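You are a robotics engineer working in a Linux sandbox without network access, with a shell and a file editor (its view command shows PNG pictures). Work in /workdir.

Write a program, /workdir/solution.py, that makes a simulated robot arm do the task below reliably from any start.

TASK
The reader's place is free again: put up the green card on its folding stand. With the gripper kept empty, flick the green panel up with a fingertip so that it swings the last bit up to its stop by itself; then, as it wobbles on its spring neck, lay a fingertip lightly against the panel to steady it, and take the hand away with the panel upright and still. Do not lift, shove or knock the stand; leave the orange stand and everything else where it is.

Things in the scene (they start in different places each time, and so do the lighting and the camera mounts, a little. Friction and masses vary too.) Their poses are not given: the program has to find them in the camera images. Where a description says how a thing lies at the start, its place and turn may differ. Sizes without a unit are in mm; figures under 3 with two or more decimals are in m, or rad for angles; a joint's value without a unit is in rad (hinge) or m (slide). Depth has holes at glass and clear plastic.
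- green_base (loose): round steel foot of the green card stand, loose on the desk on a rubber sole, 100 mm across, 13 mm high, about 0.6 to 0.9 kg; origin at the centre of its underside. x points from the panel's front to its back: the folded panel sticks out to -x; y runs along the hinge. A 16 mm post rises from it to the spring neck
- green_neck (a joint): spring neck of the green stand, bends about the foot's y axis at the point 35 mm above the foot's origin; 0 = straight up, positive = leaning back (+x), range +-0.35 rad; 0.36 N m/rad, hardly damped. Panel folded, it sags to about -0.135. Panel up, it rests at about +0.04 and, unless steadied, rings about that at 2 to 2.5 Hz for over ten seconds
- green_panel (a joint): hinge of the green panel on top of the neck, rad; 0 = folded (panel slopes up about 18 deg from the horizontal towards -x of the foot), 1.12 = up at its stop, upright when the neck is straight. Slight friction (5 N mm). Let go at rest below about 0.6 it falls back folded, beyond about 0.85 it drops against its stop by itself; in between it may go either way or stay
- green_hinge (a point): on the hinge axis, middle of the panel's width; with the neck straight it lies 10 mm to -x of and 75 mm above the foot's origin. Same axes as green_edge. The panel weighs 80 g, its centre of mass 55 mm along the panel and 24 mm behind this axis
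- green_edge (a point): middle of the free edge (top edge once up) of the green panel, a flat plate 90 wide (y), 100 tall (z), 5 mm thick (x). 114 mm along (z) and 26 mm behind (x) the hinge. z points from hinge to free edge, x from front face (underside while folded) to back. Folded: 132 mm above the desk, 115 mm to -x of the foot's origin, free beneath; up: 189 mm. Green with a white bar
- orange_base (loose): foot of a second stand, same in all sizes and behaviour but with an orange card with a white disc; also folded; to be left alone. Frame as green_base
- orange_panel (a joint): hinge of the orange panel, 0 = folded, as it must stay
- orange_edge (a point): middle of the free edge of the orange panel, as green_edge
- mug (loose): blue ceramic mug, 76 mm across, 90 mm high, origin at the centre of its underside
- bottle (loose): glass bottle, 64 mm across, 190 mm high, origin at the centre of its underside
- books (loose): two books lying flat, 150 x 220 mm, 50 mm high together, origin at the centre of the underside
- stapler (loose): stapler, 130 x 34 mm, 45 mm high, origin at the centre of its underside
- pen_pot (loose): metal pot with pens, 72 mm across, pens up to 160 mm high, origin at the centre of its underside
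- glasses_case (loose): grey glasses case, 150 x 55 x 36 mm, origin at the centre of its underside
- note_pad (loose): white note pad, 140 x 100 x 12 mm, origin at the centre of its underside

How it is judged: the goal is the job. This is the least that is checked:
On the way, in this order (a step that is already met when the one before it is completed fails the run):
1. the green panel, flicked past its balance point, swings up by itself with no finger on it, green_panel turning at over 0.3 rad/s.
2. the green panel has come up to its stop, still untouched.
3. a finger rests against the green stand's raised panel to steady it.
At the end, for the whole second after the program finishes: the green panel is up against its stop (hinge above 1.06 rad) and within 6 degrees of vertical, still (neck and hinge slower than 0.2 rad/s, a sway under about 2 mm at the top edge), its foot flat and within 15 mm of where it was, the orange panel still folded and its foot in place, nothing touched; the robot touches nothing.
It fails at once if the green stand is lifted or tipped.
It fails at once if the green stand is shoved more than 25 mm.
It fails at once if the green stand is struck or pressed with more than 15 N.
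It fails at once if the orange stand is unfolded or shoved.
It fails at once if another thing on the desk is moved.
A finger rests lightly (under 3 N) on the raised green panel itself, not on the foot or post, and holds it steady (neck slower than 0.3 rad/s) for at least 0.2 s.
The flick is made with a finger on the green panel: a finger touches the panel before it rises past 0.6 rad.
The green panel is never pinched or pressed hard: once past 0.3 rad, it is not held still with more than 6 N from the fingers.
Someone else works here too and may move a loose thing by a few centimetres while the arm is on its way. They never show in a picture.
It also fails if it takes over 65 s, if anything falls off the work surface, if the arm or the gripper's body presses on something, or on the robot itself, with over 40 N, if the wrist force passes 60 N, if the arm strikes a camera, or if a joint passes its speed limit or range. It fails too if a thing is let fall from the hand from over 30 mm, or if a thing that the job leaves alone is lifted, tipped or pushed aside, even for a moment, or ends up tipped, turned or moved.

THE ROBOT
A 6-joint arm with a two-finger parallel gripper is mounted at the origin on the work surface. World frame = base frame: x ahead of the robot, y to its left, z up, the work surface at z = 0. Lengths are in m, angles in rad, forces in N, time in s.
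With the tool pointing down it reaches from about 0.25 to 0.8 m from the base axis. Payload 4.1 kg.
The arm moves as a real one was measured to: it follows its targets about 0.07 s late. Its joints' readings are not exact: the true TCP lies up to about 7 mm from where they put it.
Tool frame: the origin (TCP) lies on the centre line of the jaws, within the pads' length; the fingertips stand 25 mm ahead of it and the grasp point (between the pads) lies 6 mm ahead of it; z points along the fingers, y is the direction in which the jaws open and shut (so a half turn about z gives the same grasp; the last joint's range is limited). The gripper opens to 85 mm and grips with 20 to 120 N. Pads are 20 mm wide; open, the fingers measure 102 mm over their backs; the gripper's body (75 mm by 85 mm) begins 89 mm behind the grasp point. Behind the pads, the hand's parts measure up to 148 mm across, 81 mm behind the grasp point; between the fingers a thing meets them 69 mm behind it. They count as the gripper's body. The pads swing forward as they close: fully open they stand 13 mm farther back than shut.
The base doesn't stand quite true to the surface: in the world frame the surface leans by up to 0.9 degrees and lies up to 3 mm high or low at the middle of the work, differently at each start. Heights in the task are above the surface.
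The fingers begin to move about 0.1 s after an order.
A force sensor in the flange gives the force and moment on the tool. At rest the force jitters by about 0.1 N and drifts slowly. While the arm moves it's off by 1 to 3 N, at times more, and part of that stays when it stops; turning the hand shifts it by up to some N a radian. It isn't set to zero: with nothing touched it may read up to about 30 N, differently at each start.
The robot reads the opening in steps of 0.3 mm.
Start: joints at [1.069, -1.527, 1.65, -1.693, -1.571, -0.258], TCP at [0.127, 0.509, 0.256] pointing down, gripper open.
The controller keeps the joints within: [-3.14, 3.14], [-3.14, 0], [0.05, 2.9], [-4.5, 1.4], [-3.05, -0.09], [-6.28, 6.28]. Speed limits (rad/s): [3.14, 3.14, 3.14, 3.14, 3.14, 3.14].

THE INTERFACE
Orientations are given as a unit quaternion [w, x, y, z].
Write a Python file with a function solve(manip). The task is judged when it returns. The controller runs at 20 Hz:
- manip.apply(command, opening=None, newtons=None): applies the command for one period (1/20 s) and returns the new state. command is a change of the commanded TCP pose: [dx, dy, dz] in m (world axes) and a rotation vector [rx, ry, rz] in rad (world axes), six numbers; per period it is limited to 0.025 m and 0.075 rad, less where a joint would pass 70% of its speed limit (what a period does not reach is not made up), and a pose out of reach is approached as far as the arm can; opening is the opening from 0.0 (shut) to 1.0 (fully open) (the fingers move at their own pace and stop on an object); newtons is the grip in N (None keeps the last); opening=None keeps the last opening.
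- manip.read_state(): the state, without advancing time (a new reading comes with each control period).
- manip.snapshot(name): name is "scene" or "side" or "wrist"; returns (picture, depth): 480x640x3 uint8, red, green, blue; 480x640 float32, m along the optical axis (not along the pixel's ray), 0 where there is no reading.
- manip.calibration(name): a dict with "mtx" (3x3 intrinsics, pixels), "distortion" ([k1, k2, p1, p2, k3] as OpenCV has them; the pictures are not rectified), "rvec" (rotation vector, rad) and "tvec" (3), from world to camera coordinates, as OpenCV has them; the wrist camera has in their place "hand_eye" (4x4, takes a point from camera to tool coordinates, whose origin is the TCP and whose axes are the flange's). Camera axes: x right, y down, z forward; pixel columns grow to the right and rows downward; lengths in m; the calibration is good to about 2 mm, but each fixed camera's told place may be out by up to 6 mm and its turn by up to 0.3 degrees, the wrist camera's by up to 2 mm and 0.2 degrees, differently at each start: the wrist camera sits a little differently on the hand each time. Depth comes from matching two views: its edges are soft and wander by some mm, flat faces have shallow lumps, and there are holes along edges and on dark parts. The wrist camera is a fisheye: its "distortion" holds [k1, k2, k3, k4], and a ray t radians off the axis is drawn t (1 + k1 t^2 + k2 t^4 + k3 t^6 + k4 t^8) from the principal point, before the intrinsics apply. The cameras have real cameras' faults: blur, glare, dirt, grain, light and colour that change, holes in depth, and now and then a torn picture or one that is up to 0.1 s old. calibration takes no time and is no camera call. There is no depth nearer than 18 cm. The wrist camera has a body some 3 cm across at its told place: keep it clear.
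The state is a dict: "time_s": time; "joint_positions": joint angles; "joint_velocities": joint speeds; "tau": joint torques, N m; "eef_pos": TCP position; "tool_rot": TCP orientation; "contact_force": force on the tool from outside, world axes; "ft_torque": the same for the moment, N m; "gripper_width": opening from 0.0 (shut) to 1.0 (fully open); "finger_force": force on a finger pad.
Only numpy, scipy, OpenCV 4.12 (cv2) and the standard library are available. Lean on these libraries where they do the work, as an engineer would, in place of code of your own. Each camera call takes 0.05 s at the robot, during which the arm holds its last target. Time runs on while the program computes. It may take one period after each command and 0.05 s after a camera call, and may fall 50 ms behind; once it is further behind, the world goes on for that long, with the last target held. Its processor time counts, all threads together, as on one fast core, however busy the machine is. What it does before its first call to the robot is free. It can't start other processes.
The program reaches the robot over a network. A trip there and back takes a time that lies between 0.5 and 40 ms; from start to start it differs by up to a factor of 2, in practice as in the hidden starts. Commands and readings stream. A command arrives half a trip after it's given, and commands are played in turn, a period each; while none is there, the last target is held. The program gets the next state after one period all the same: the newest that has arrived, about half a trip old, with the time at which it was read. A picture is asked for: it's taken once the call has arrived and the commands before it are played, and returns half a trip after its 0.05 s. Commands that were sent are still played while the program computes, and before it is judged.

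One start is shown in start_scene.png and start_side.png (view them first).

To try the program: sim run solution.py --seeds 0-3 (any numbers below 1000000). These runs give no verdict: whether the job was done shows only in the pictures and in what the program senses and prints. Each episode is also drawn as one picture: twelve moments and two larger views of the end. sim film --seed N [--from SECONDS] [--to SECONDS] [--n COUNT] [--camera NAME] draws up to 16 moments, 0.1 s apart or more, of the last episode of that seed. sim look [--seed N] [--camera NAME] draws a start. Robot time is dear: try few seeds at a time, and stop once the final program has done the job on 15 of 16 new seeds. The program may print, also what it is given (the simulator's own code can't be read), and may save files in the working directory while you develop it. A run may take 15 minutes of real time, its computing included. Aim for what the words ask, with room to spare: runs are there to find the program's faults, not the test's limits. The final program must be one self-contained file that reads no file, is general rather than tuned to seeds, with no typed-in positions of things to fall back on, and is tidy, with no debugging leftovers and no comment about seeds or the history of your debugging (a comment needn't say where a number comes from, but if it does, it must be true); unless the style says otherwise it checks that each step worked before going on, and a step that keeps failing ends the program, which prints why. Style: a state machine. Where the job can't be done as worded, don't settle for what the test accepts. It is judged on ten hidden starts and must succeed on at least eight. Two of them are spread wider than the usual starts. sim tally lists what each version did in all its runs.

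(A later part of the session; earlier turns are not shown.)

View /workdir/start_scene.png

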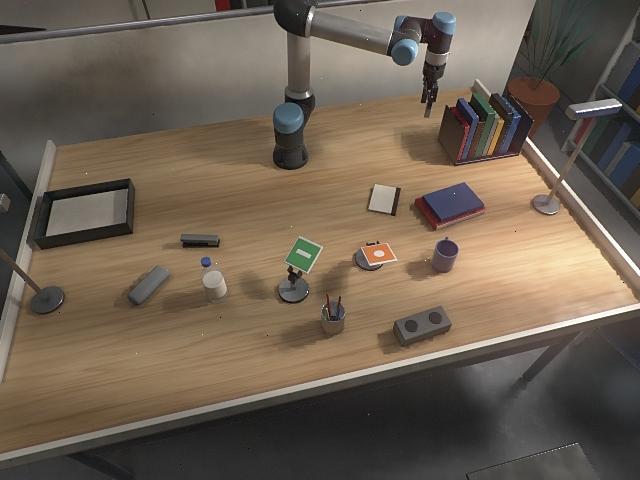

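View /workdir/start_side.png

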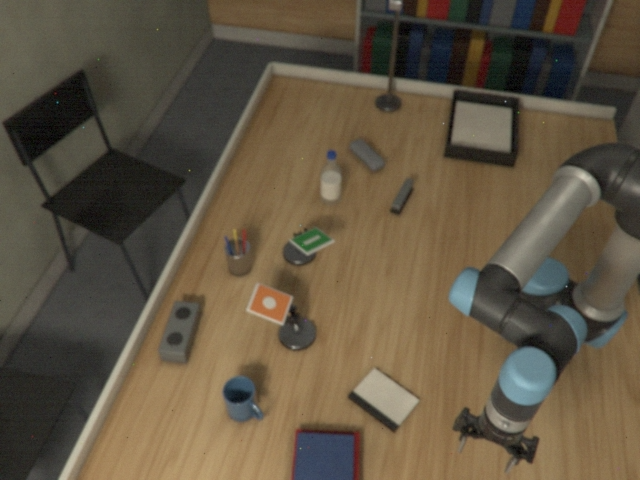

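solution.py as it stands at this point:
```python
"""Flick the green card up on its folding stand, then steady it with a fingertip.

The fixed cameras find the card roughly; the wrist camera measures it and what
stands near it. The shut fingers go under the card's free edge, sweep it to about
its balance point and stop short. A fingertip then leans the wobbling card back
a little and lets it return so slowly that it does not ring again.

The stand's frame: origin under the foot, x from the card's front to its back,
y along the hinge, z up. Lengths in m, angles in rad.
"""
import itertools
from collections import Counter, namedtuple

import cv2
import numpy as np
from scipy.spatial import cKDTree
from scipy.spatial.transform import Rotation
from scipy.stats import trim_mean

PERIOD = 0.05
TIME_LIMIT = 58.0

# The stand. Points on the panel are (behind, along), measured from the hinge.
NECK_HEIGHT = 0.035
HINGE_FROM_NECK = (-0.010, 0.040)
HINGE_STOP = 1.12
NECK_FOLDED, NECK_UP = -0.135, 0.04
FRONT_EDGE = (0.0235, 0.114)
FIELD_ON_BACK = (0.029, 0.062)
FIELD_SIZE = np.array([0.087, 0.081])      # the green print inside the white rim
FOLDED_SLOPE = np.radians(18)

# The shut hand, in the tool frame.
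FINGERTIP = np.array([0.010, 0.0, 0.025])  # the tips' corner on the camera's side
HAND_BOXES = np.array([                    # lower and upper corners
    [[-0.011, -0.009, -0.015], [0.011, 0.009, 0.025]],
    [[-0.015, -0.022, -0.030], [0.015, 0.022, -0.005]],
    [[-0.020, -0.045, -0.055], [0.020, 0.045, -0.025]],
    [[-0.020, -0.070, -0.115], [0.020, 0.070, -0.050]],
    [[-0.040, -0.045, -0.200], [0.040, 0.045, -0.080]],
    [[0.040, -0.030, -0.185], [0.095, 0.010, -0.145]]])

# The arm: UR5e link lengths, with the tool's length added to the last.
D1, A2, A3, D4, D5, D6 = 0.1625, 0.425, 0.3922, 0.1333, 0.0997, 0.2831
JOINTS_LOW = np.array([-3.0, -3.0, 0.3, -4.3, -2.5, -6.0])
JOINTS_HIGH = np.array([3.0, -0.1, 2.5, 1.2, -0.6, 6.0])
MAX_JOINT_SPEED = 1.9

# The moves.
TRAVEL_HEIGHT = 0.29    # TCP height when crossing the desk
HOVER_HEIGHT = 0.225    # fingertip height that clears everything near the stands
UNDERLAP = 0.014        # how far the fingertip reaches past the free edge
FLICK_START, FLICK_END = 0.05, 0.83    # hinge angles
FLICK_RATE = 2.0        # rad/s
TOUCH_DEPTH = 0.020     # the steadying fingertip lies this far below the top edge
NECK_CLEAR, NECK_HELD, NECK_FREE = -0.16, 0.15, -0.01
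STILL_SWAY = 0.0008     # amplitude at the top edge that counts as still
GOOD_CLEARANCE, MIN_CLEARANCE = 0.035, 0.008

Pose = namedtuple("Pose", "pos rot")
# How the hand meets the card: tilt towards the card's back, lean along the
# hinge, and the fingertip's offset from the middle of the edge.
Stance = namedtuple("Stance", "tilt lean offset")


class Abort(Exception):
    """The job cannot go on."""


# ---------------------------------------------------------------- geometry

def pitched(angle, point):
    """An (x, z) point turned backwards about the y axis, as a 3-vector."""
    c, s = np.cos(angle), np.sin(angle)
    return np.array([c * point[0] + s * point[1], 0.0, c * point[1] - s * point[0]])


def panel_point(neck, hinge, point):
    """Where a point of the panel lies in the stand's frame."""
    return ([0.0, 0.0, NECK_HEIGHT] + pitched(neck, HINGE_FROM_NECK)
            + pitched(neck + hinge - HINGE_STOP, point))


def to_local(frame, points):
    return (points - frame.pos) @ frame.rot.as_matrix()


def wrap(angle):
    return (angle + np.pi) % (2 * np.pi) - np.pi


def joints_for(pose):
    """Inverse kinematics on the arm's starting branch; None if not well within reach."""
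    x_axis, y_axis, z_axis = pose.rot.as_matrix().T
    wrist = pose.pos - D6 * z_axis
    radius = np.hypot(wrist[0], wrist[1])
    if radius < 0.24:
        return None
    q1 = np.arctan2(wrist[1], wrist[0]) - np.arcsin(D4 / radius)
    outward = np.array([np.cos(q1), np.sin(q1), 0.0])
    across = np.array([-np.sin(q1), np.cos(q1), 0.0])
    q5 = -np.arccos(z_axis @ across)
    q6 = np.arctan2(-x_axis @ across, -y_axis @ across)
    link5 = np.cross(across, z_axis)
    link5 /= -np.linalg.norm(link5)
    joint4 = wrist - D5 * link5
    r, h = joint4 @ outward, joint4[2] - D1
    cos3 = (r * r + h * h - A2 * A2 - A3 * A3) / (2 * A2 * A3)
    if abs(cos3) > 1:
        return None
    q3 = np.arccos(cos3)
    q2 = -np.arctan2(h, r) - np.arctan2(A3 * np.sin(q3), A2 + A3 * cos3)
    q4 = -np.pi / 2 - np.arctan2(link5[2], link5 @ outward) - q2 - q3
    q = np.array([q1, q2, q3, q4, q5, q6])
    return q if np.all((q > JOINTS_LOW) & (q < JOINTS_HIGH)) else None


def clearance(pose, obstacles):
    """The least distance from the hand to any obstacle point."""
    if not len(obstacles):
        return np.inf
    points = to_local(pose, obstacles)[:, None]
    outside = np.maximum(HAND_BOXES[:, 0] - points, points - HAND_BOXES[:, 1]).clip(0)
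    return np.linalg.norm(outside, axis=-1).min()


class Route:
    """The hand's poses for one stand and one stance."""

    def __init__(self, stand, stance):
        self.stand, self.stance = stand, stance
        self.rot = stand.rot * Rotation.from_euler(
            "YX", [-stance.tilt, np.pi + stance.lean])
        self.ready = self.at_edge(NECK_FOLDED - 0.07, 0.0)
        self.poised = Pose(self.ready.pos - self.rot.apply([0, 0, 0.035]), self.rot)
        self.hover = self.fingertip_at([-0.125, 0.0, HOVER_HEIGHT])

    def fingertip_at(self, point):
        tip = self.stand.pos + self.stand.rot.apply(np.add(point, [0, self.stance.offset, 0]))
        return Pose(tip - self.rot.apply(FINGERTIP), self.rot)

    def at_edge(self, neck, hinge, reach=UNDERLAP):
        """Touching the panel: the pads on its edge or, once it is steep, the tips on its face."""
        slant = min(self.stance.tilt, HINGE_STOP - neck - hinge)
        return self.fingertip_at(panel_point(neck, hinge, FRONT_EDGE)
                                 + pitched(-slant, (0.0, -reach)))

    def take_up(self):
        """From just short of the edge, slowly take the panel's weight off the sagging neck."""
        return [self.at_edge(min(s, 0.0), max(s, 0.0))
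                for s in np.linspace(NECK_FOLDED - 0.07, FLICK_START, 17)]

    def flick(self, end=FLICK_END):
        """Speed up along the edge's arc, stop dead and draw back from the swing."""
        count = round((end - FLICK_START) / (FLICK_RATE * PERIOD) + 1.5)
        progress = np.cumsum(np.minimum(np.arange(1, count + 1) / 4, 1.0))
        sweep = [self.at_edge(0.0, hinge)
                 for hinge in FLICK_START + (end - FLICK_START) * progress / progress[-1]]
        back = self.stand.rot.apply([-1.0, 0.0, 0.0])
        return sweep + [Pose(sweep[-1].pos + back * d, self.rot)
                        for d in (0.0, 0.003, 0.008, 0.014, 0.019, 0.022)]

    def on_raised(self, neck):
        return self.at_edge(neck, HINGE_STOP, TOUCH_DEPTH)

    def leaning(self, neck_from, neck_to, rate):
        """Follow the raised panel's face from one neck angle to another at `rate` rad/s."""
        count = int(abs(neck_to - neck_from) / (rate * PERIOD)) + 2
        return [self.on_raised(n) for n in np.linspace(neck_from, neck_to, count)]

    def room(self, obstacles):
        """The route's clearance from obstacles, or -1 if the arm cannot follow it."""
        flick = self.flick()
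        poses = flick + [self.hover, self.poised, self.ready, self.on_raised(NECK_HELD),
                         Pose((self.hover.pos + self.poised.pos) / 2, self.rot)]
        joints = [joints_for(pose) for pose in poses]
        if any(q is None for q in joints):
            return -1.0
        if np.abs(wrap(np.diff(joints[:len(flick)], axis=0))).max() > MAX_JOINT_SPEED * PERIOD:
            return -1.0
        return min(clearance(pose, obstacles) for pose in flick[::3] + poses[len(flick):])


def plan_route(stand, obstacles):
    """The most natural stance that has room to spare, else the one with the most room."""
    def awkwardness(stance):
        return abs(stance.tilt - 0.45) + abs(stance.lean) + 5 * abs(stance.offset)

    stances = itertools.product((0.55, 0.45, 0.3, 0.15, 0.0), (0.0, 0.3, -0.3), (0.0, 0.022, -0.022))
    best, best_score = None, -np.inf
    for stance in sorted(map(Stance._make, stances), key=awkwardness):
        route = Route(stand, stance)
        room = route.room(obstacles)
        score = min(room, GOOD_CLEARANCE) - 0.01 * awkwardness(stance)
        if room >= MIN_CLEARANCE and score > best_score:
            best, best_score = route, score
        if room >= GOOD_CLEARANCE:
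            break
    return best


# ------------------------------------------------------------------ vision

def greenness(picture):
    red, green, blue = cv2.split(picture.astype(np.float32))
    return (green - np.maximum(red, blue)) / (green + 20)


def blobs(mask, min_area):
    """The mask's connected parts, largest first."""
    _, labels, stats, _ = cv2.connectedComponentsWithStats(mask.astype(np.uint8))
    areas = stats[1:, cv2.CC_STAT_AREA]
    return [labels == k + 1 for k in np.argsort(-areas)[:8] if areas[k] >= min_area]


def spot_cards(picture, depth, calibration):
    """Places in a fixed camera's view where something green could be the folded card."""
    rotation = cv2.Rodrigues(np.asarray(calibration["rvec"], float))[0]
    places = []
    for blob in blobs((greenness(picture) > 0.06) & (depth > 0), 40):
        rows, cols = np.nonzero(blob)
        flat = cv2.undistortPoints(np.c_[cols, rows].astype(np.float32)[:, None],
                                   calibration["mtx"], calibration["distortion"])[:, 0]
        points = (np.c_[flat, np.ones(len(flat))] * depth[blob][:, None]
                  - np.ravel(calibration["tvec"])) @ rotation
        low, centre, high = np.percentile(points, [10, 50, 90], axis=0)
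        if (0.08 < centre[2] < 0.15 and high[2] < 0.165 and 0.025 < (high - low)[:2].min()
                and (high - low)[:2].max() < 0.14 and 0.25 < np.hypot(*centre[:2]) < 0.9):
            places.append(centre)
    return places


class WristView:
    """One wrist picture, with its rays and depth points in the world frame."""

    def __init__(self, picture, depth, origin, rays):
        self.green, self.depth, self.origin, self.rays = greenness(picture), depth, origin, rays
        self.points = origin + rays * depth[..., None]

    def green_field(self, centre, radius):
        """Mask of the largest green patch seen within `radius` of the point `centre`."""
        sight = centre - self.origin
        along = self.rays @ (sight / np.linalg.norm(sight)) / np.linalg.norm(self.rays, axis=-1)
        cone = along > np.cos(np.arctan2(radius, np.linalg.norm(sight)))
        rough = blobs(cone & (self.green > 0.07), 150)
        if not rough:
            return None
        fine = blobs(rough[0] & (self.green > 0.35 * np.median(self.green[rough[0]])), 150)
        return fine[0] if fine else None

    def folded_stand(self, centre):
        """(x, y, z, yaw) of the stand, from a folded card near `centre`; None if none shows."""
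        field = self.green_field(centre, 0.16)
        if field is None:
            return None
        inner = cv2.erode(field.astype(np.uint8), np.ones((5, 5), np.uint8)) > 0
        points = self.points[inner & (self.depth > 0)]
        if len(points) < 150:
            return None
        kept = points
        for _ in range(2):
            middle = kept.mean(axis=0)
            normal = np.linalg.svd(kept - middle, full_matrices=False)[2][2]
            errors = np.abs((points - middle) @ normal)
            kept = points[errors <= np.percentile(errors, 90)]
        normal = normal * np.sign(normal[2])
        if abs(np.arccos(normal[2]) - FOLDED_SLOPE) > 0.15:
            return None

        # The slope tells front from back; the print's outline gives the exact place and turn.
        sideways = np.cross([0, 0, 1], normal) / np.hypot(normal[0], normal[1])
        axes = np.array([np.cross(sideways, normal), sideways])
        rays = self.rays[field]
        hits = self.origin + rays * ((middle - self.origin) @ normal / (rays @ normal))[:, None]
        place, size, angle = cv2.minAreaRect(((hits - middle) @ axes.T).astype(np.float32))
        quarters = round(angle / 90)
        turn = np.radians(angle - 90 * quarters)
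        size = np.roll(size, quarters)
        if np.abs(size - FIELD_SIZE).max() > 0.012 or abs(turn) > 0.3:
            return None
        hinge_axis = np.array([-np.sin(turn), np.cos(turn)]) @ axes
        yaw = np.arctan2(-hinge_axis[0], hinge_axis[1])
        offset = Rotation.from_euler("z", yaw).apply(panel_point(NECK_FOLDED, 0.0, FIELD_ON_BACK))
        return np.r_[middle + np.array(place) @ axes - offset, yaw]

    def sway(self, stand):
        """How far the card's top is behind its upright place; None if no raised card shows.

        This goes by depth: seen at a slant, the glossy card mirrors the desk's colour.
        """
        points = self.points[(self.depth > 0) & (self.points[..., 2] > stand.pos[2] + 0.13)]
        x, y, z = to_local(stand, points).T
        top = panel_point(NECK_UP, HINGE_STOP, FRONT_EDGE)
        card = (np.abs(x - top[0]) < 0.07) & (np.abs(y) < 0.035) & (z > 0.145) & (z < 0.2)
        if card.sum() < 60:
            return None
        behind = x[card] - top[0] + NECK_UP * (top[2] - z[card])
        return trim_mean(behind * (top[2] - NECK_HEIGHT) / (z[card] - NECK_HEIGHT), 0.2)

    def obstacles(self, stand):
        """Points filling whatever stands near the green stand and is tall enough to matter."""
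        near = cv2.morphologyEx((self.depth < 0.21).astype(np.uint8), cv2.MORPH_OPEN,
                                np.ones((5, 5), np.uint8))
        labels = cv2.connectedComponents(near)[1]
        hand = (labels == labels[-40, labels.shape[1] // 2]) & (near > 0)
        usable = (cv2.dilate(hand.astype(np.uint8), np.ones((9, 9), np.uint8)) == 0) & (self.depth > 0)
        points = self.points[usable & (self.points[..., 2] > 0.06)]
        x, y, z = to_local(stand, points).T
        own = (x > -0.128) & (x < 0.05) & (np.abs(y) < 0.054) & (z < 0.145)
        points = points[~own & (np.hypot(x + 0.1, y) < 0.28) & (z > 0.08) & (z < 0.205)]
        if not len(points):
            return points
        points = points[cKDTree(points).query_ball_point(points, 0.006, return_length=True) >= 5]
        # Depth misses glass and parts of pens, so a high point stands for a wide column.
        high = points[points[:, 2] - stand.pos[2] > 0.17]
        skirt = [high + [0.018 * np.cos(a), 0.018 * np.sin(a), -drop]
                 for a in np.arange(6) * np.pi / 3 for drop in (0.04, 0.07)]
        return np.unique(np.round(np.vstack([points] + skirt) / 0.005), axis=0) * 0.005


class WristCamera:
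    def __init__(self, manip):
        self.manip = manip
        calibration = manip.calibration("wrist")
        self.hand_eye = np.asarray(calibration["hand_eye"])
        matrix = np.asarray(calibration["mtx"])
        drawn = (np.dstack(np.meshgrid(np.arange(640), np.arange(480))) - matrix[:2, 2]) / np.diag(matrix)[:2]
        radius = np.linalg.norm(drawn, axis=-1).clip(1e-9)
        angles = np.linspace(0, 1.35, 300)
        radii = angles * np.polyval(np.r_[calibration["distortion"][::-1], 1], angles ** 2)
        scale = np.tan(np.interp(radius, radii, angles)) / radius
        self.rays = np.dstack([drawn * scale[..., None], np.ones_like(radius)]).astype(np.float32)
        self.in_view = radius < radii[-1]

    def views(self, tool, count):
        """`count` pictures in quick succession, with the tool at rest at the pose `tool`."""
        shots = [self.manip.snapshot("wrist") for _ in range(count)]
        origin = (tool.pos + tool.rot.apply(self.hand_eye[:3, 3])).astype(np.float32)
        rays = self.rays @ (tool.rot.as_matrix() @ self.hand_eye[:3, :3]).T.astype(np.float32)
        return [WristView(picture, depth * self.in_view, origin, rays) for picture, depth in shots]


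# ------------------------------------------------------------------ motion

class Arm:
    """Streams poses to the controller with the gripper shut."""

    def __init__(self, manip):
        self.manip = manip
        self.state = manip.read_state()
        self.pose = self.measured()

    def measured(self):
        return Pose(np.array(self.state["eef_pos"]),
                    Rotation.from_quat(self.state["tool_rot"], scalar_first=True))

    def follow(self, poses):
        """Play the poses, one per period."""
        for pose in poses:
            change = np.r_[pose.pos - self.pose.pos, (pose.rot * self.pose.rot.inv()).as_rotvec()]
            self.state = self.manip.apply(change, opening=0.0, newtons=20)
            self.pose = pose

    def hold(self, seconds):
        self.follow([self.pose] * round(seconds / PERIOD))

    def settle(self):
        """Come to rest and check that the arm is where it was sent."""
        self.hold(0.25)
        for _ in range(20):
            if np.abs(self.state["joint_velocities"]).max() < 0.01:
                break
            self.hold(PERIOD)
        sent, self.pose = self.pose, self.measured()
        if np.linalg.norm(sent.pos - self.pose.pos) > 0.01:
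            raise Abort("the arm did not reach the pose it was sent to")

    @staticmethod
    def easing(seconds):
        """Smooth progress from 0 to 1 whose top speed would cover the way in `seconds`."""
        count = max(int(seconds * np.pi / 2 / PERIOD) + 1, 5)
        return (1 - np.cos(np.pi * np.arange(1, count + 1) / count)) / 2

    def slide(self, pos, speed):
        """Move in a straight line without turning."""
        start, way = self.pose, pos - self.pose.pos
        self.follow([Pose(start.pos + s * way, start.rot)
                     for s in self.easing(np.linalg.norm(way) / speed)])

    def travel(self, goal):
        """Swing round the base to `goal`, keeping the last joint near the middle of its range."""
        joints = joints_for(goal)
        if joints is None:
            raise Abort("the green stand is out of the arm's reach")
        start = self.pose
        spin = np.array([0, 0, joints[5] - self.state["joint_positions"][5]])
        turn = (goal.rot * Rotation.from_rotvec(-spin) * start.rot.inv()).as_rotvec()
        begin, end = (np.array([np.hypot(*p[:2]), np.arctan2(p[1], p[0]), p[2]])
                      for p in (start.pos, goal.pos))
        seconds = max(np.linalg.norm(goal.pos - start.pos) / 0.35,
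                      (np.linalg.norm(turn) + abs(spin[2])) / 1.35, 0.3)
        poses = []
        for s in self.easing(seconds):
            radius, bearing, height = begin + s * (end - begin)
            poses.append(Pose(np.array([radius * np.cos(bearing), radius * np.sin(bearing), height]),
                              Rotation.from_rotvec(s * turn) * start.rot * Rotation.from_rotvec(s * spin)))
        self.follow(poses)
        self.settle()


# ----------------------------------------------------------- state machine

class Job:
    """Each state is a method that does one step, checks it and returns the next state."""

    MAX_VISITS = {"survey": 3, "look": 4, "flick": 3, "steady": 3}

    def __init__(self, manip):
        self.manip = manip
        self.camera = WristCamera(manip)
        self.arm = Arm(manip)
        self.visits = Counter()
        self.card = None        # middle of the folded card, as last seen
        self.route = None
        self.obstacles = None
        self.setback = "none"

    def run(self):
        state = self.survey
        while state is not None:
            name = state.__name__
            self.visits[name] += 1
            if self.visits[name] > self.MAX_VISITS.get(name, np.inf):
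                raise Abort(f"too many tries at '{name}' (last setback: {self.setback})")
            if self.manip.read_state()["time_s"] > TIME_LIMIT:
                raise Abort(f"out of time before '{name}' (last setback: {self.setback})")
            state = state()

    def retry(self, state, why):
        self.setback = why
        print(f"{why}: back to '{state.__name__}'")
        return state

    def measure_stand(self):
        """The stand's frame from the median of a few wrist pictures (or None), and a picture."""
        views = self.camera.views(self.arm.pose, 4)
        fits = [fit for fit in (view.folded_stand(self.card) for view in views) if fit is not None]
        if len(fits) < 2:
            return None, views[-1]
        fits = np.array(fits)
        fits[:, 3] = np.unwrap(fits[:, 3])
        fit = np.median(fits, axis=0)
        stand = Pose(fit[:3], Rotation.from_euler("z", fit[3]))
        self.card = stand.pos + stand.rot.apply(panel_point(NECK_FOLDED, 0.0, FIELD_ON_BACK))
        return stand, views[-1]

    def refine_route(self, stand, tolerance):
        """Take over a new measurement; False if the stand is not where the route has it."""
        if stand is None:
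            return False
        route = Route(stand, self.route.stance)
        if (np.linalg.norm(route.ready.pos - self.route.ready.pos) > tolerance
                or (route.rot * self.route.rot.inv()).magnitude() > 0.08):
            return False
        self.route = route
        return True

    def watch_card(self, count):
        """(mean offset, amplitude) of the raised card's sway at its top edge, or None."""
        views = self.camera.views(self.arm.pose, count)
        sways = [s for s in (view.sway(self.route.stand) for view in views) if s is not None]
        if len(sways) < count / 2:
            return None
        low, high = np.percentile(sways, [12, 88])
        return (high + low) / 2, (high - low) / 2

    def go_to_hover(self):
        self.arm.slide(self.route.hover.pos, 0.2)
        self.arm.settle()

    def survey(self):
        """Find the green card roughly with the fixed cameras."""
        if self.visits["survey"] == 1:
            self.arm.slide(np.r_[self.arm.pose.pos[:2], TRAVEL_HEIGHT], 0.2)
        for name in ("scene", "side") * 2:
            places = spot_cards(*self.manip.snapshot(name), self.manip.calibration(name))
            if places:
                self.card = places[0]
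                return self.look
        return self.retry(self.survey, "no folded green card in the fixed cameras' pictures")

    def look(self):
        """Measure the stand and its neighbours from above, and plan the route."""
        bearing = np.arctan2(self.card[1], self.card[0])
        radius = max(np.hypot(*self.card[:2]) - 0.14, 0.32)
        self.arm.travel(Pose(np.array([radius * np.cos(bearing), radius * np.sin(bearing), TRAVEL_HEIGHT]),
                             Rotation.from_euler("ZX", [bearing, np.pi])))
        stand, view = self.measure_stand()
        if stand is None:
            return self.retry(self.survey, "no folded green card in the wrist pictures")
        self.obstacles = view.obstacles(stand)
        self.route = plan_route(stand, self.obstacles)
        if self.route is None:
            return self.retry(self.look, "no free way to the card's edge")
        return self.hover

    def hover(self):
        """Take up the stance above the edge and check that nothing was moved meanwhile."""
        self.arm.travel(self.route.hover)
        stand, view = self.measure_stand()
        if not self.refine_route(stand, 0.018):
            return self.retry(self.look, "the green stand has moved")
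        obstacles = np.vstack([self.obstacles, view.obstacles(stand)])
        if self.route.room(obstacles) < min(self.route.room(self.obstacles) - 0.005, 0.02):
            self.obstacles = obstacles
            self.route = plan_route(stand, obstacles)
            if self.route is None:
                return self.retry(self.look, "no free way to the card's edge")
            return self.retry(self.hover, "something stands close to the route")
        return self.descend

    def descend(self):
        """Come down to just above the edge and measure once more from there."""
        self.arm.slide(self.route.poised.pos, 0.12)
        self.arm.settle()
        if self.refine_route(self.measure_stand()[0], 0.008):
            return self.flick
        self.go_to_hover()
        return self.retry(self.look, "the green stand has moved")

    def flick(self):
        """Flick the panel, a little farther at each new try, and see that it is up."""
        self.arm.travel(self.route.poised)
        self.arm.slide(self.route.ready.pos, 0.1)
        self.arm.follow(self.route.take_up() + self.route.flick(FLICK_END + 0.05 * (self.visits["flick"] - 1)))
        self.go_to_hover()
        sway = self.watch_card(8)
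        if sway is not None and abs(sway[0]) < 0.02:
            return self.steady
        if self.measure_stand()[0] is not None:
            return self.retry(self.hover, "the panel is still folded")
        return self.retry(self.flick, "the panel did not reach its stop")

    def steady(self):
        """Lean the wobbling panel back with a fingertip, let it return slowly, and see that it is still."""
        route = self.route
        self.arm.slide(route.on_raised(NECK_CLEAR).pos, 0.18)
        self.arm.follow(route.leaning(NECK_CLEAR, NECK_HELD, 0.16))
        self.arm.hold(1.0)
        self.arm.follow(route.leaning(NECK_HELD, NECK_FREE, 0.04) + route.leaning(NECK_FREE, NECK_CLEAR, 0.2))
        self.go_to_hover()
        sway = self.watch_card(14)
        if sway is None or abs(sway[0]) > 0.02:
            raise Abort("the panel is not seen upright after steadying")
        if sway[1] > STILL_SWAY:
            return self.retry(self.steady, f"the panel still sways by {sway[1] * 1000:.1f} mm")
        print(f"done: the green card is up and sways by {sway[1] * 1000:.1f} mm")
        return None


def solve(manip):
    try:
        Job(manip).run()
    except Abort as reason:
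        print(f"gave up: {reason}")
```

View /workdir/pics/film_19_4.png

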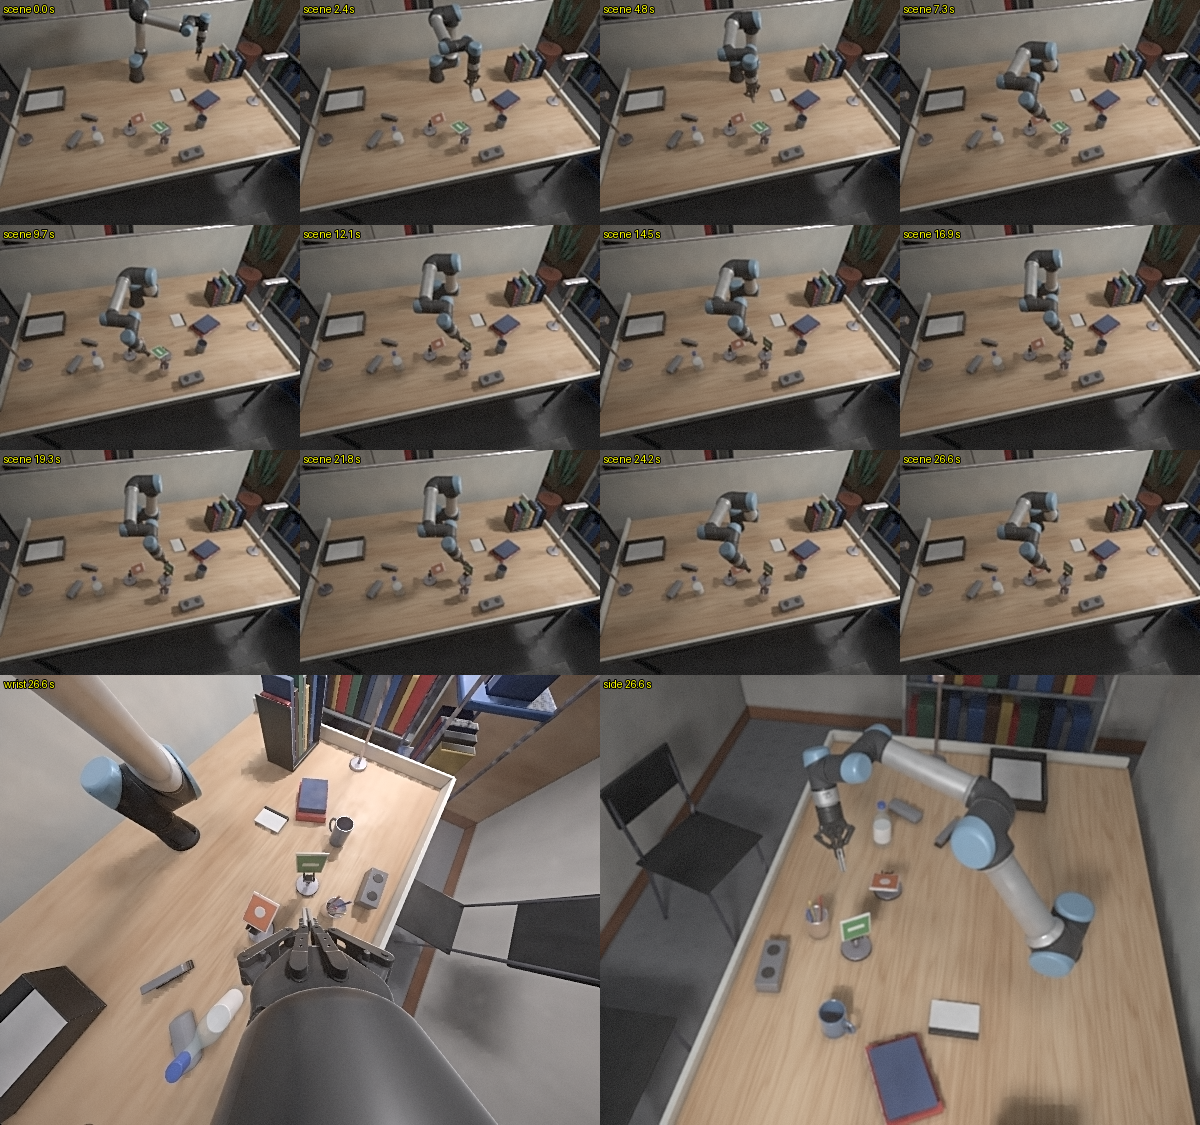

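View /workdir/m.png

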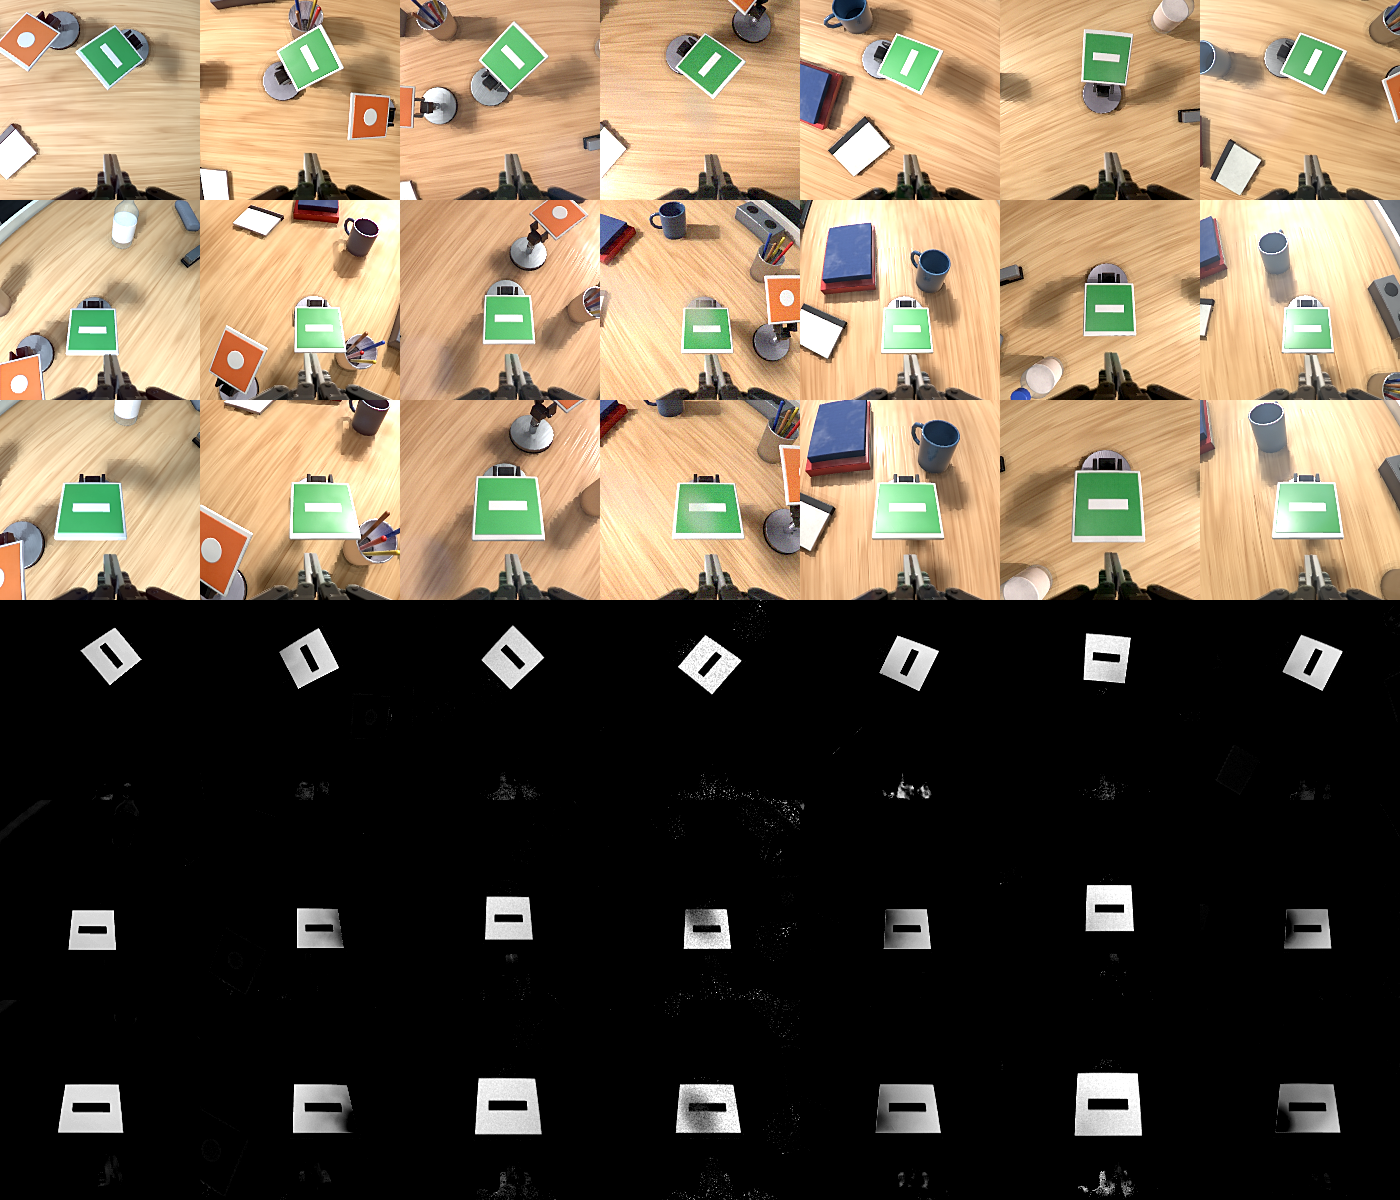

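```bash
cd /workdir; cp solution.py v_colour.py; python3 - <<'E'
s=open('solution.py').read()
a=s.index('    def green_field(self');b=s.index('    def sway(self')
s=s[:a]+'''    def folded_stand(self, centre):
        """(x, y, z, yaw) of the stand, from a folded card near `centre`; None if none shows.

        Colour picks out the card, but glare can bleach part of it, so depth gives the outline.
        """
        nearby = ((self.depth > 0) & (np.abs(self.points[..., 2] - centre[2]) < 0.04)
                  & (np.linalg.norm(self.points - centre, axis=-1) < 0.16))
        patches = blobs(opened(nearby & (self.green > 0.07), 3), 150)
        if not patches:
            return None
        card = patches[0]
        for _ in range(2):
            middle, normal = fit_plane(self.points[card])
            level = nearby & (np.abs((self.points - middle) @ normal) < 0.003)
            level = opened(cv2.morphologyEx(level.astype(np.uint8), cv2.MORPH_CLOSE, np.ones((3, 3))), 7)
            plates = [plate for plate in blobs(level, 600) if plate[patches[0]].mean() > 0.5]
            if not plates:
                return None
            card = plates[0] & nearby
        if abs(np.arccos(normal[2]) - FOLDED_SLOPE) > 0.15:
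            return None

        # The slope tells front from back; the outline gives the exact place and turn.
        sideways = np.cross([0, 0, 1], normal) / np.hypot(normal[0], normal[1])
        axes = np.array([np.cross(sideways, normal), sideways])
        rays = self.rays[plates[0]]
        hits = self.origin + rays * ((middle - self.origin) @ normal / (rays @ normal))[:, None]
        place, size, angle = cv2.minAreaRect(((hits - middle) @ axes.T).astype(np.float32))
        quarters = round(angle / 90)
        turn = np.radians(angle - 90 * quarters)
        self.size=np.roll(size, quarters)
        if np.abs(np.roll(size, quarters) - PANEL_SIZE).max() > 0.01 or abs(turn) > 0.3:
            return None
        hinge_axis = np.array([-np.sin(turn), np.cos(turn)]) @ axes
        yaw = np.arctan2(-hinge_axis[0], hinge_axis[1])
        offset = Rotation.from_euler("z", yaw).apply(panel_point(NECK_FOLDED, 0.0, BACK_MIDDLE))
        return np.r_[middle + np.array(place) @ axes - offset, yaw]

'''+s[b:]
s=s.replace("FIELD_ON_BACK = (0.029, 0.062)","BACK_MIDDLE = (0.0285, 0.064)").replace("FIELD_ON_BACK","BACK_MIDDLE")
s=s.replace("FIELD_SIZE = np.array([0.087, 0.081])      # the green print inside the white rim","PANEL_SIZE = np.array([0.100, 0.090])")
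s=s.replace('''def spot_cards(''','''def opened(mask, size):
    """The mask without its parts thinner than `size` pixels."""
    return cv2.morphologyEx(mask.astype(np.uint8), cv2.MORPH_OPEN, np.ones((size, size))) > 0


def fit_plane(points):
    """A point of the plane through most of `points`, and its upward normal."""
    kept = points
    for _ in range(2):
        middle = kept.mean(axis=0)
        normal = np.linalg.svd(kept - middle, full_matrices=False)[2][2]
        errors = np.abs((points - middle) @ normal)
        kept = points[errors <= np.percentile(errors, 85)]
    return middle, normal * np.sign(normal[2])


def spot_cards(''')
a=s.index('        near = cv2.morph');b=s.index('        usable =')
s=s[:a]+'''        near = opened(self.depth < 0.21, 5)
        labels = cv2.connectedComponents(near.astype(np.uint8))[1]
        hand = near & (labels == labels[-40, labels.shape[1] // 2])
'''+s[b:]
open('solution.py','w').write(s)
E
cat > cmp.py <<'E'
import pickle,glob,time,numpy as np,solution as N,v_colour as O
from solution import *
np.set_printoptions(suppress=True,linewidth=200)
class M:
    def calibration(s,n):return d['cal']
    def snapshot(s,n):return shot
for f in sorted(glob.glob('data/r_*')):
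    d=pickle.load(open(f,'rb'));cn=N.WristCamera(M());co=O.WristCamera(M());S=[s for s in d['shots'] if s[0]=='wrist'];print(f);c=None
    for k in (0,1,4,5,8,9):
        s=S[k];I=np.zeros((480,640,3),np.uint8);D=np.zeros((480,640),np.float32);I[100:300,220:420]=s[2];D[100:300,220:420]=s[3];shot=I,D
        p=Pose(s[1]['eef_pos'],Rotation.from_quat(s[1]['tool_rot'],scalar_first=True));vo=co.views(p,1)[0];vn=cn.views(p,1)[0]
        if c is None:c=np.median(vo.points[(vo.green>.2)&(D>0)],0)
        a=vo.folded_stand(c);t=time.time();b=vn.folded_stand(c);t=time.time()-t
        print('  ',k,None if b is None else np.r_[Rotation.from_euler('z',-a[3]).apply((b-a)[:3])*1e3,np.degrees(b[3]-a[3])].round(1),(getattr(vn,'size',np.zeros(2))*1e3).round(1),round(t,3))
E
python3 cmp.py
```

```text
data/r_112586.pkl
   0 [ 2.6 -2.2 -0.4 -1. ] [101.  86.] 0.02
   1 [ 2.   0.9 -0.3  0.7] [100.9  86.3] 0.018
   4 [ 0.8 -0.5  0.1 -0. ] [97.  85.5] 0.019
   5 [-0.4 -0.3  0.6  0. ] [94.5 85.4] 0.016
   8 [-0.1 -0.1  0.5  0. ] [98.5 85.5] 0.017
   9 [-1.1 -0.3  0.8  0.1] [96.3 86.5] 0.017
data/r_119099.pkl
   0 [ 2.3 -1.3 -0.4 -1.4] [100.1  86.4] 0.018
   1 [ 2.5 -0.4 -0.4 -0.9] [99.5 87.2] 0.018
   4 [-1.4  0.9  0.9  0.1] [94.4 85.4] 0.015
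   5 [-1.2  0.3  0.8 -0.2] [94.3 85.5] 0.015
   8 [-1.6  0.8  1.   0.6] [96.7 86.2] 0.015
   9 [-1.2  0.2  0.8 -0.2] [96.2 86.2] 0.015
data/r_123278.pkl
   0 [ 2.1  0.3 -0.2  0.4] [99.4 85.7] 0.014
   1 [ 2.9  2.3 -0.6  1.6] [100.   85.9] 0.014
   4 [0.5 0.1 0.3 0.2] [95.5 84.9] 0.014
   5 [-0.5  0.6  0.6  0.3] [93.6 85.6] 0.015
   8 [ 0.3 -0.1  0.3 -0.1] [97.  86.4] 0.017
   9 [0.3 0.3 0.3 0.3] [97.1 86.3] 0.016
data/r_125290.pkl
   0 [ 1.4  0.4 -0.1  0.2] [99.1 85.9] 0.015
   1 [ 1.3  0.6 -0.   0.4] [99.4 85.3] 0.014
   4 [-1.7  0.3  1.   0.3] [93.2 84.7] 0.015
   5 [-0.6  0.4  0.7  0.4] [95.7 84.9] 0.015
   8 [-2.1  0.1  1.1  0.2] [95.1 85.4] 0.017
   9 [-2.   0.5  1.1  0.3] [95.3 85.9] 0.017
data/r_84647.pkl
   0 [ 2.1  2.  -0.3  1.2] [99.1 86. ] 0.016
   1 [ 1.9  2.8 -0.2  1.7] [99.3 85.6] 0.017
   4 [-0.5  0.2  0.6 -0. ] [95.5 85.2] 0.015
   5 [-1.4  0.1  0.9 -0.2] [93.2 85. ] 0.017
   8 [-2.2  0.   1.2 -0.1] [94.1 85.8] 0.016
   9 [-1.9  0.   1.  -0.1] [94.6 86.1] 0.017
data/r_96092.pkl
   0 [1.  1.5 0.1 0.9] [95.9 85.1] 0.016
   1 [ 0.6 -0.   0.3 -0.1] [95.9 85.6] 0.017
   4 [-0.2  0.4  0.5  0.1] [94.6 85.8] 0.017
   5 [-0.4  1.1  0.5  0.3] [94.5 85.4] 0.017
   8 [ 1.1  0.   0.1 -0. ] [97.  86.4] 0.017
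   9 [ 1.1  0.1  0.1 -0.1] [97.  86.2] 0.016
data/r_96190.pkl
   0 [ 2.1  0.6 -0.3  0.1] [99.8 85.6] 0.016
   1 [ 2.1  0.  -0.3 -0.3] [99.7 85.6] 0.016
   4 [ 1.7 -0.4 -0.1 -0.6] [95.4 84.8] 0.015
   5 [ 1.8  0.9 -0.1  0.1] [95.1 84.7] 0.016
   8 [-0.3 -0.   0.5 -0.1] [96. 86.] 0.017
   9 [-0.3 -0.   0.5 -0.1] [96.  85.5] 0.017
```

```bash
cd /workdir; python3 - <<'E'
s=open('solution.py').read()
a=s.index('    def folded_stand(self');b=s.index('    def sway(self')
s=s[:a]+'''    def folded_stand(self, centre):
        """(x, y, z, yaw) of the stand, from a folded card near `centre`; None if none shows."""
        nearby = ((self.depth > 0) & (np.abs(self.points[..., 2] - centre[2]) < 0.04)
                  & (np.linalg.norm(self.points - centre, axis=-1) < 0.16))
        patches = blobs(opened(nearby & (self.green > 0.07), 3), 150)
        if not patches:
            return None
        patch = plate = patches[0]
        for _ in range(2):
            middle, normal = fit_plane(self.points[plate & nearby])
            level = nearby & (np.abs((self.points - middle) @ normal) < 0.003)
            level = opened(cv2.morphologyEx(level.astype(np.uint8), cv2.MORPH_CLOSE, np.ones((3, 3))), 7)
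            plate = next((part for part in blobs(level, 600) if part[patch].mean() > 0.5), None)
            if plate is None:
                return None
        if abs(np.arccos(normal[2]) - FOLDED_SLOPE) > 0.15:
            return None

        # The green print has the sharper outline; where glare bleaches it, the plate's serves.
        green = self.green > max(0.07, 0.35 * np.median(self.green[patch]))
        field = next((part for part in blobs(green & grown(plate, 7), 150)), plate)
        fit = self.fit_outline(field, PRINT, middle, normal)
        return self.fit_outline(plate, PLATE, middle, normal) if fit is None else fit

    def fit_outline(self, mask, outline, middle, normal):
        """The stand's (x, y, z, yaw) if `mask`, laid on the card's plane, has the size of `outline`.

        The plane's slope tells front from back; the rectangle gives the exact place and turn.
        """
        sideways = np.cross([0, 0, 1], normal) / np.hypot(normal[0], normal[1])
        axes = np.array([np.cross(sideways, normal), sideways])
        rays = self.rays[mask]
        hits = self.origin + rays * ((middle - self.origin) @ normal / (rays @ normal))[:, None]
        place, size, angle = cv2.minAreaRect(((hits - middle) @ axes.T).astype(np.float32))
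        quarters = round(angle / 90)
        turn = np.radians(angle - 90 * quarters)
        if np.abs(np.roll(size, quarters) - outline.size).max() > outline.tolerance or abs(turn) > 0.3:
            return None
        hinge_axis = np.array([-np.sin(turn), np.cos(turn)]) @ axes
        yaw = np.arctan2(-hinge_axis[0], hinge_axis[1])
        offset = Rotation.from_euler("z", yaw).apply(panel_point(NECK_FOLDED, 0.0, outline.middle))
        return np.r_[middle + np.array(place) @ axes - offset, yaw]

'''+s[b:]
s=s.replace("BACK_MIDDLE = (0.0285, 0.064)\nPANEL_SIZE = np.array([0.100, 0.090])\nFOLDED_SLOPE = np.radians(18)\n",
'''FOLDED_SLOPE = np.radians(18)

# Rectangles on the panel's back, as the wrist camera measures them.
Outline = namedtuple("Outline", "middle size tolerance")
PRINT = Outline((0.029, 0.062), (0.087, 0.081), 0.003)     # the green inside the white rim
PLATE = Outline((0.0285, 0.064), (0.097, 0.086), 0.010)    # depth loses a little at the edges
''').replace("BACK_MIDDLE","PLATE.middle")
s=s.replace('''def fit_plane(''','''def grown(mask, size):
    return cv2.dilate(mask.astype(np.uint8), np.ones((size, size))) > 0


def fit_plane(''')
s=s.replace("(cv2.dilate(hand.astype(np.uint8), np.ones((9, 9), np.uint8)) == 0) &","~grown(hand, 9) &")
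s=s.replace('''        if sway is None or abs(sway[0]) > 0.02:
            raise''','''        if sway is None or abs(sway[0]) > 0.01:
            raise''')
s=s.replace('return self.retry(self.look, "the green stand has moved")','return self.retry(self.look, "the green stand is not where it was")')
open('solution.py','w').write(s)
E
sed -i 's/print(.  .,k,None if b.*/vn.green[:,300:324]=0;b2=vn.folded_stand(c);print("  ",k,*[None if b is None else np.r_[Rotation.from_euler("z",-a[3]).apply((b-a)[:3])*1e3,np.degrees(b[3]-a[3])].round(1) for b in(b,b2)],round(t,3))/' cmp.py; python3 cmp.py
cat > fault.txt <<'E'
# faults: first plan 30 mm off (as if the stand moved), first flick too short, first steadying let go too fast
_pr=plan_route;_n=Counter()
def plan_route(st,ob):
    _n['p']+=1
    return _pr(Pose(st.pos+[.02,.022,0],st.rot) if _n['p']==1 else st,ob)
_fl=Route.flick
Route.flick=lambda s,end=None:_fl(s,.45 if end==FLICK_END else end or FLICK_END)
_le=Route.leaning
def le(s,a,b,r):
    if r==.04:
        _n['l']+=1
        if _n['l']==1:r=.6
    return _le(s,a,b,r)
Route.leaning=le
E
cat solution.py wrap.txt fault.txt > dbg.py; sim run dbg.py --seeds 10
```

```text
data/r_112586.pkl
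   0 [ 0.   0.  -0.1  0. ] [ 0.2 -0.1 -0.1  0. ] 0.018
   1 [ 0.   0.  -0.1  0. ] [ 0.2 -0.  -0.2  0. ] 0.017
   4 [ 0.  -0.1 -0.1 -0. ] [ 0.8 -0.5  0.1 -0. ] 0.018
   5 [-0.  -0.  -0.1 -0. ] [-0.4 -0.3  0.6  0. ] 0.016
   8 [ 0.   0.  -0.1  0. ] [-0.1 -0.1  0.5  0. ] 0.016
   9 [-0.   0.  -0.1  0. ] [-1.1 -0.3  0.8  0.1] 0.017
data/r_119099.pkl
   0 [-0.  -0.  -0.1 -0. ] [ 2.3 -1.3 -0.4 -1.4] 0.016
   1 [-0.  -0.  -0.1 -0. ] [ 2.5 -0.4 -0.4 -0.9] 0.015
   4 [-0.1  0.1 -0.   0.1] [-1.4  0.9  0.9  0.1] 0.014
   5 [-0.   0.  -0.1  0. ] [-1.2  0.3  0.8 -0.2] 0.015
   8 [-0.  0. -0. -0.] [-1.6  0.8  1.   0.6] 0.015
   9 [-0.   0.  -0.1 -0. ] [-1.2  0.2  0.8 -0.2] 0.015
data/r_123278.pkl
   0 [-0.   0.1 -0.1  0.1] [-0.1  0.1 -0.   0.1] 0.016
   1 [-0.   0.  -0.1  0. ] [ 0.   0.4 -0.1  0.3] 0.017
   4 [-0. -0. -0. -0.] [0.5 0.1 0.3 0.2] 0.016
   5 [-0.  -0.1 -0.1 -0. ] [-0.5  0.6  0.6  0.3] 0.017
   8 [-0.1  0.1 -0.1  0.1] [ 0.3 -0.1  0.3 -0.1] 0.017
   9 [-0.   0.1 -0.1  0. ] [0.3 0.3 0.3 0.3] 0.017
data/r_125290.pkl
   0 [-0.  -0.  -0.1 -0. ] [-0.2 -0.2 -0.1 -0. ] 0.016
   1 [-0.   0.  -0.1  0. ] [-0.3 -0.2 -0.  -0.2] 0.016
   4 [ 0.  -0.  -0.1  0. ] [-1.7  0.3  1.   0.3] 0.016
   5 [ 0.   0.1 -0.1  0. ] [-0.6  0.4  0.7  0.4] 0.016
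   8 [-0.   0.1 -0.1  0.1] [-2.1  0.1  1.1  0.2] 0.017
   9 [-0.   0.1 -0.1  0. ] [-2.   0.5  1.1  0.3] 0.017
data/r_84647.pkl
   0 [-0.  -0.  -0.1  0. ] [ 2.1  2.  -0.3  1.2] 0.016
   1 [-0.  -0.  -0.1  0. ] [ 1.9  2.8 -0.2  1.7] 0.016
   4 [-0.  -0.1 -0.1 -0. ] [-1.6  0.2  1.  -0. ] 0.017
   5 [-0. -0. -0. -0.] [-1.4  0.1  0.9 -0.2] 0.016
   8 [-0.   0.  -0.1  0. ] [-2.2  0.   1.2 -0.1] 0.017
   9 [-0.   0.1 -0.1  0.1] [-1.9  0.   1.  -0.1] 0.017
data/r_96092.pkl
   0 [-0. -0. -0. -0.] [1.  1.5 0.1 0.9] 0.016
   1 [-0. -0. -0. -0.] [ 0.6 -0.   0.3 -0.1] 0.016
   4 [-0.   0.  -0.1  0. ] [-0.2  0.4  0.5  0.1] 0.016
   5 [-0.  -0.  -0.1 -0. ] [-0.4  1.1  0.5  0.3] 0.016
   8 [-0.  -0.  -0.1 -0. ] [ 1.1  0.   0.1 -0. ] 0.016
   9 [-0.   0.1 -0.   0. ] [ 1.1  0.1  0.1 -0.1] 0.018
data/r_96190.pkl
   0 [ 0.  -0.  -0.1 -0. ] [ 2.1  0.6 -0.3  0.1] 0.017
   1 [-0.   0.  -0.1  0. ] [ 2.1  0.  -0.2 -0.3] 0.016
   4 [ 0.  -0.  -0.1 -0. ] [ 1.7 -0.4 -0.1 -0.6] 0.016
   5 [ 0.2 -0.3 -0.1 -0.2] [ 1.8  0.9 -0.1  0.1] 0.017
   8 [ 0.   0.  -0.1  0.1] [-0.3 -0.   0.5 -0.1] 0.017
   9 [ 0.  -0.  -0.1 -0. ] [-0.3 -0.   0.5 -0.1] 0.017
seed 10: ran (32.02 s, 1.46 s of it while the program computed)
  peaks (forces smoothed over 0.04 s; joint_speed as a share of its limit): {'wrist_N': 2.84, 'joint_speed': 0.33}
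  printed:
    0.0 survey | 
    0.4 look | [0.6734 0.3209 0.0039] 1.817 (0.45, 0.0, 0.0) room 0.080
    3.3 hover | the green stand is not where it was: back to 'look'
    [0.6734 0.3209 0.0039] 1.817 (0.45, 0.0, 0.0) room 0.080
    6.5 look | [0.6531 0.2988 0.0039] 1.815 (0.45, 0.0, 0.0) room 0.078
    9.7 hover | [0.6557 0.298  0.002 ] 1.817 (0.45, 0.0, 0.0) room 0.076
    13.0 descend | [0.6554 0.2981 0.002 ] 1.819 (0.45, 0.0, 0.0) room 0.076
    14.7 flick | None None None None None None None None the panel is still folded: back to 'hover'
    
    19.2 hover | no free way to the card's edge: back to 'look'
    
    20.4 look | no free way to the card's edge: back to 'look'
    
    23.7 look | [ 0.6544  0.2936 -0.0009] 1.818 (0.45, 0.0, 0.0) room 0.072
    24.8 hover | [0.6544 0.3028 0.0058] 1.817 (0.45, 0.0, 0.0) room 0.083
    28.1 descend | the green stand is not where it was: back to 'look'
    [0.6544 0.3028 0.0058] 1.817 (0.45, 0.0, 0.0) room 0.083
    gave up: too many tries at 'look' (last setback: the green stand is not where it was)
seed 10 drawn, picture: /workdir/pics/film_21_10.png
1 run
```

```bash
cd /workdir; python3 - <<'E'
s=open('solution.py').read()
def r(a,b):
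    global s
    assert a in s,a
    s=s.replace(a,b)
r('''# How the hand meets''','''# The stand's frame, and how far the folded panel swings on its neck.
Stand = namedtuple("Stand", "pos rot swing")
# How the hand meets''')
r("FOLDED_SLOPE = np.radians(18)\n","FOLDED_SLOPE = np.radians(18)\nSLOPE_AT_REST = 0.02    # the desk's lean alone can change the slope by about this much\n")
r("        self.ready = self.at_edge(NECK_FOLDED - 0.07, 0.0)\n","        self.neck_ready = NECK_FOLDED - 0.07 - stand.swing\n        self.ready = self.at_edge(self.neck_ready, 0.0)\n")
r("np.linspace(NECK_FOLDED - 0.07, FLICK_START, 17)]","np.linspace(self.neck_ready, FLICK_START, 17 + round(stand_swing))]".replace(" + round(stand_swing)"," + round(120 * self.stand.swing)"))
r('"""(x, y, z, yaw) of the stand, from a folded card near `centre`; None if none shows."""','"""(x, y, z, yaw, neck swing) from a folded card near `centre`; None if none shows."""')
r("FOLDED_SLOPE) > 0.15:","FOLDED_SLOPE) > 0.25:")
r('''"""The stand's (x, y, z, yaw) if `mask`''','''"""The stand's fit if `mask`''')
r('''        offset = Rotation.from_euler("z", yaw).apply(panel_point(NECK_FOLDED, 0.0, outline.middle))
        return np.r_[middle + np.array(place) @ axes - offset, yaw]''','''        swing = np.arccos(normal[2]) - FOLDED_SLOPE
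        swing -= np.clip(swing, -SLOPE_AT_REST, SLOPE_AT_REST)
        offset = Rotation.from_euler("z", yaw).apply(panel_point(NECK_FOLDED + swing, 0.0, outline.middle))
        return np.r_[middle + np.array(place) @ axes - offset, yaw, swing]''')
r("        own = (x > -0.128) & (x < 0.05) & (np.abs(y) < 0.054) & (z < 0.145)","        margin = 0.010 + 0.15 * stand.swing\n        own = (x > -0.118 - margin) & (x < 0.05) & (np.abs(y) < 0.054) & (z < 0.136 + margin)")
r('stand = Pose(fit[:3], Rotation.from_euler("z", fit[3]))','stand = Stand(fit[:3], Rotation.from_euler("z", fit[3]), np.abs(fits[:, 4]).max())')
r("""The stand's frame from the median""","""The stand from the median""")
r("self.camera.views(self.arm.pose, 4)","self.camera.views(self.arm.pose, 6)")
r("np.linalg.norm(route.ready.pos - self.route.ready.pos)","np.linalg.norm(route.hover.pos - self.route.hover.pos)")
r('MAX_VISITS = {"survey": 3, "look": 4,','MAX_VISITS = {"survey": 3, "look": 5, "hover": 7,')
r("TIME_LIMIT = 58.0","TIME_LIMIT = 52.0       # no step is begun later: the longest takes about 12 s")
open('solution.py','w').write(s)
E
sed -i 's/Pose(st.pos+\[.02,.022,0\],st.rot)/st._replace(pos=st.pos+[.02,.022,0])/' fault.txt
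sed -i "s/'room %.3f'%self.route.room(self.obstacles)/'room %.3f swing %.3f'%(self.route.room(self.obstacles),self.route.stand.swing),self.card.round(3)/; s/^        print();return r/        print(self.card.round(3) if f.__name__=='survey' and self.card is not None else '');return r/" wrap.txt
cat solution.py wrap.txt fault.txt > dbg.py; sim run dbg.py --seeds 10
```

```text
seed 10: ran (49.08 s, 1.53 s of it while the program computed)
  peaks (forces smoothed over 0.04 s; joint_speed as a share of its limit): {'wrist_N': 2.84, 'joint_speed': 0.33}
  printed:
    0.0 survey | [0.677 0.248 0.127]
    0.4 look | [0.6734 0.3209 0.0039] 1.817 (0.45, 0.0, 0.0) room 0.080 swing 0.000 [0.67  0.234 0.124]
    3.5 hover | the green stand is not where it was: back to 'look'
    [0.6734 0.3209 0.0039] 1.817 (0.45, 0.0, 0.0) room 0.080 swing 0.000 [0.672 0.233 0.122]
    6.8 look | [0.6531 0.2989 0.0039] 1.815 (0.45, 0.0, 0.0) room 0.082 swing 0.000 [0.669 0.234 0.124]
    10.2 hover | [0.6556 0.298  0.0021] 1.817 (0.45, 0.0, 0.0) room 0.080 swing 0.000 [0.672 0.233 0.122]
    13.6 descend | [0.6554 0.2981 0.002 ] 1.819 (0.45, 0.0, 0.0) room 0.080 swing 0.000 [0.672 0.233 0.122]
    15.5 flick | None None None None None None None None the panel is still folded: back to 'hover'
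    
    20.1 hover | [0.6552 0.2983 0.0024] 1.82 (0.45, 0.0, 0.0) room 0.060 swing 0.147 [0.672 0.233 0.123]
    21.4 descend | [0.6555 0.2977 0.0023] 1.819 (0.45, 0.0, 0.0) room 0.060 swing 0.140 [0.672 0.233 0.123]
    23.6 flick | 11.6 -5.2 -16.1 -12.2 3.8 16.5 13.5 -1.8 
    29.0 steady | -2.7 -2.7 0.6 4.2 4.3 1.2 -2.4 -3.0 -0.1 3.6 4.5 1.6 -2.2 -3.2 the panel still sways by 3.5 mm: back to 'steady'
    
    36.5 steady | 0.6 0.6 0.6 1.1 0.9 1.0 0.6 0.3 0.8 0.9 1.1 0.9 0.5 0.5 done: the green card is up and sways by 0.3 mm
seed 10 drawn, picture: /workdir/pics/film_22_10.png
1 run
```

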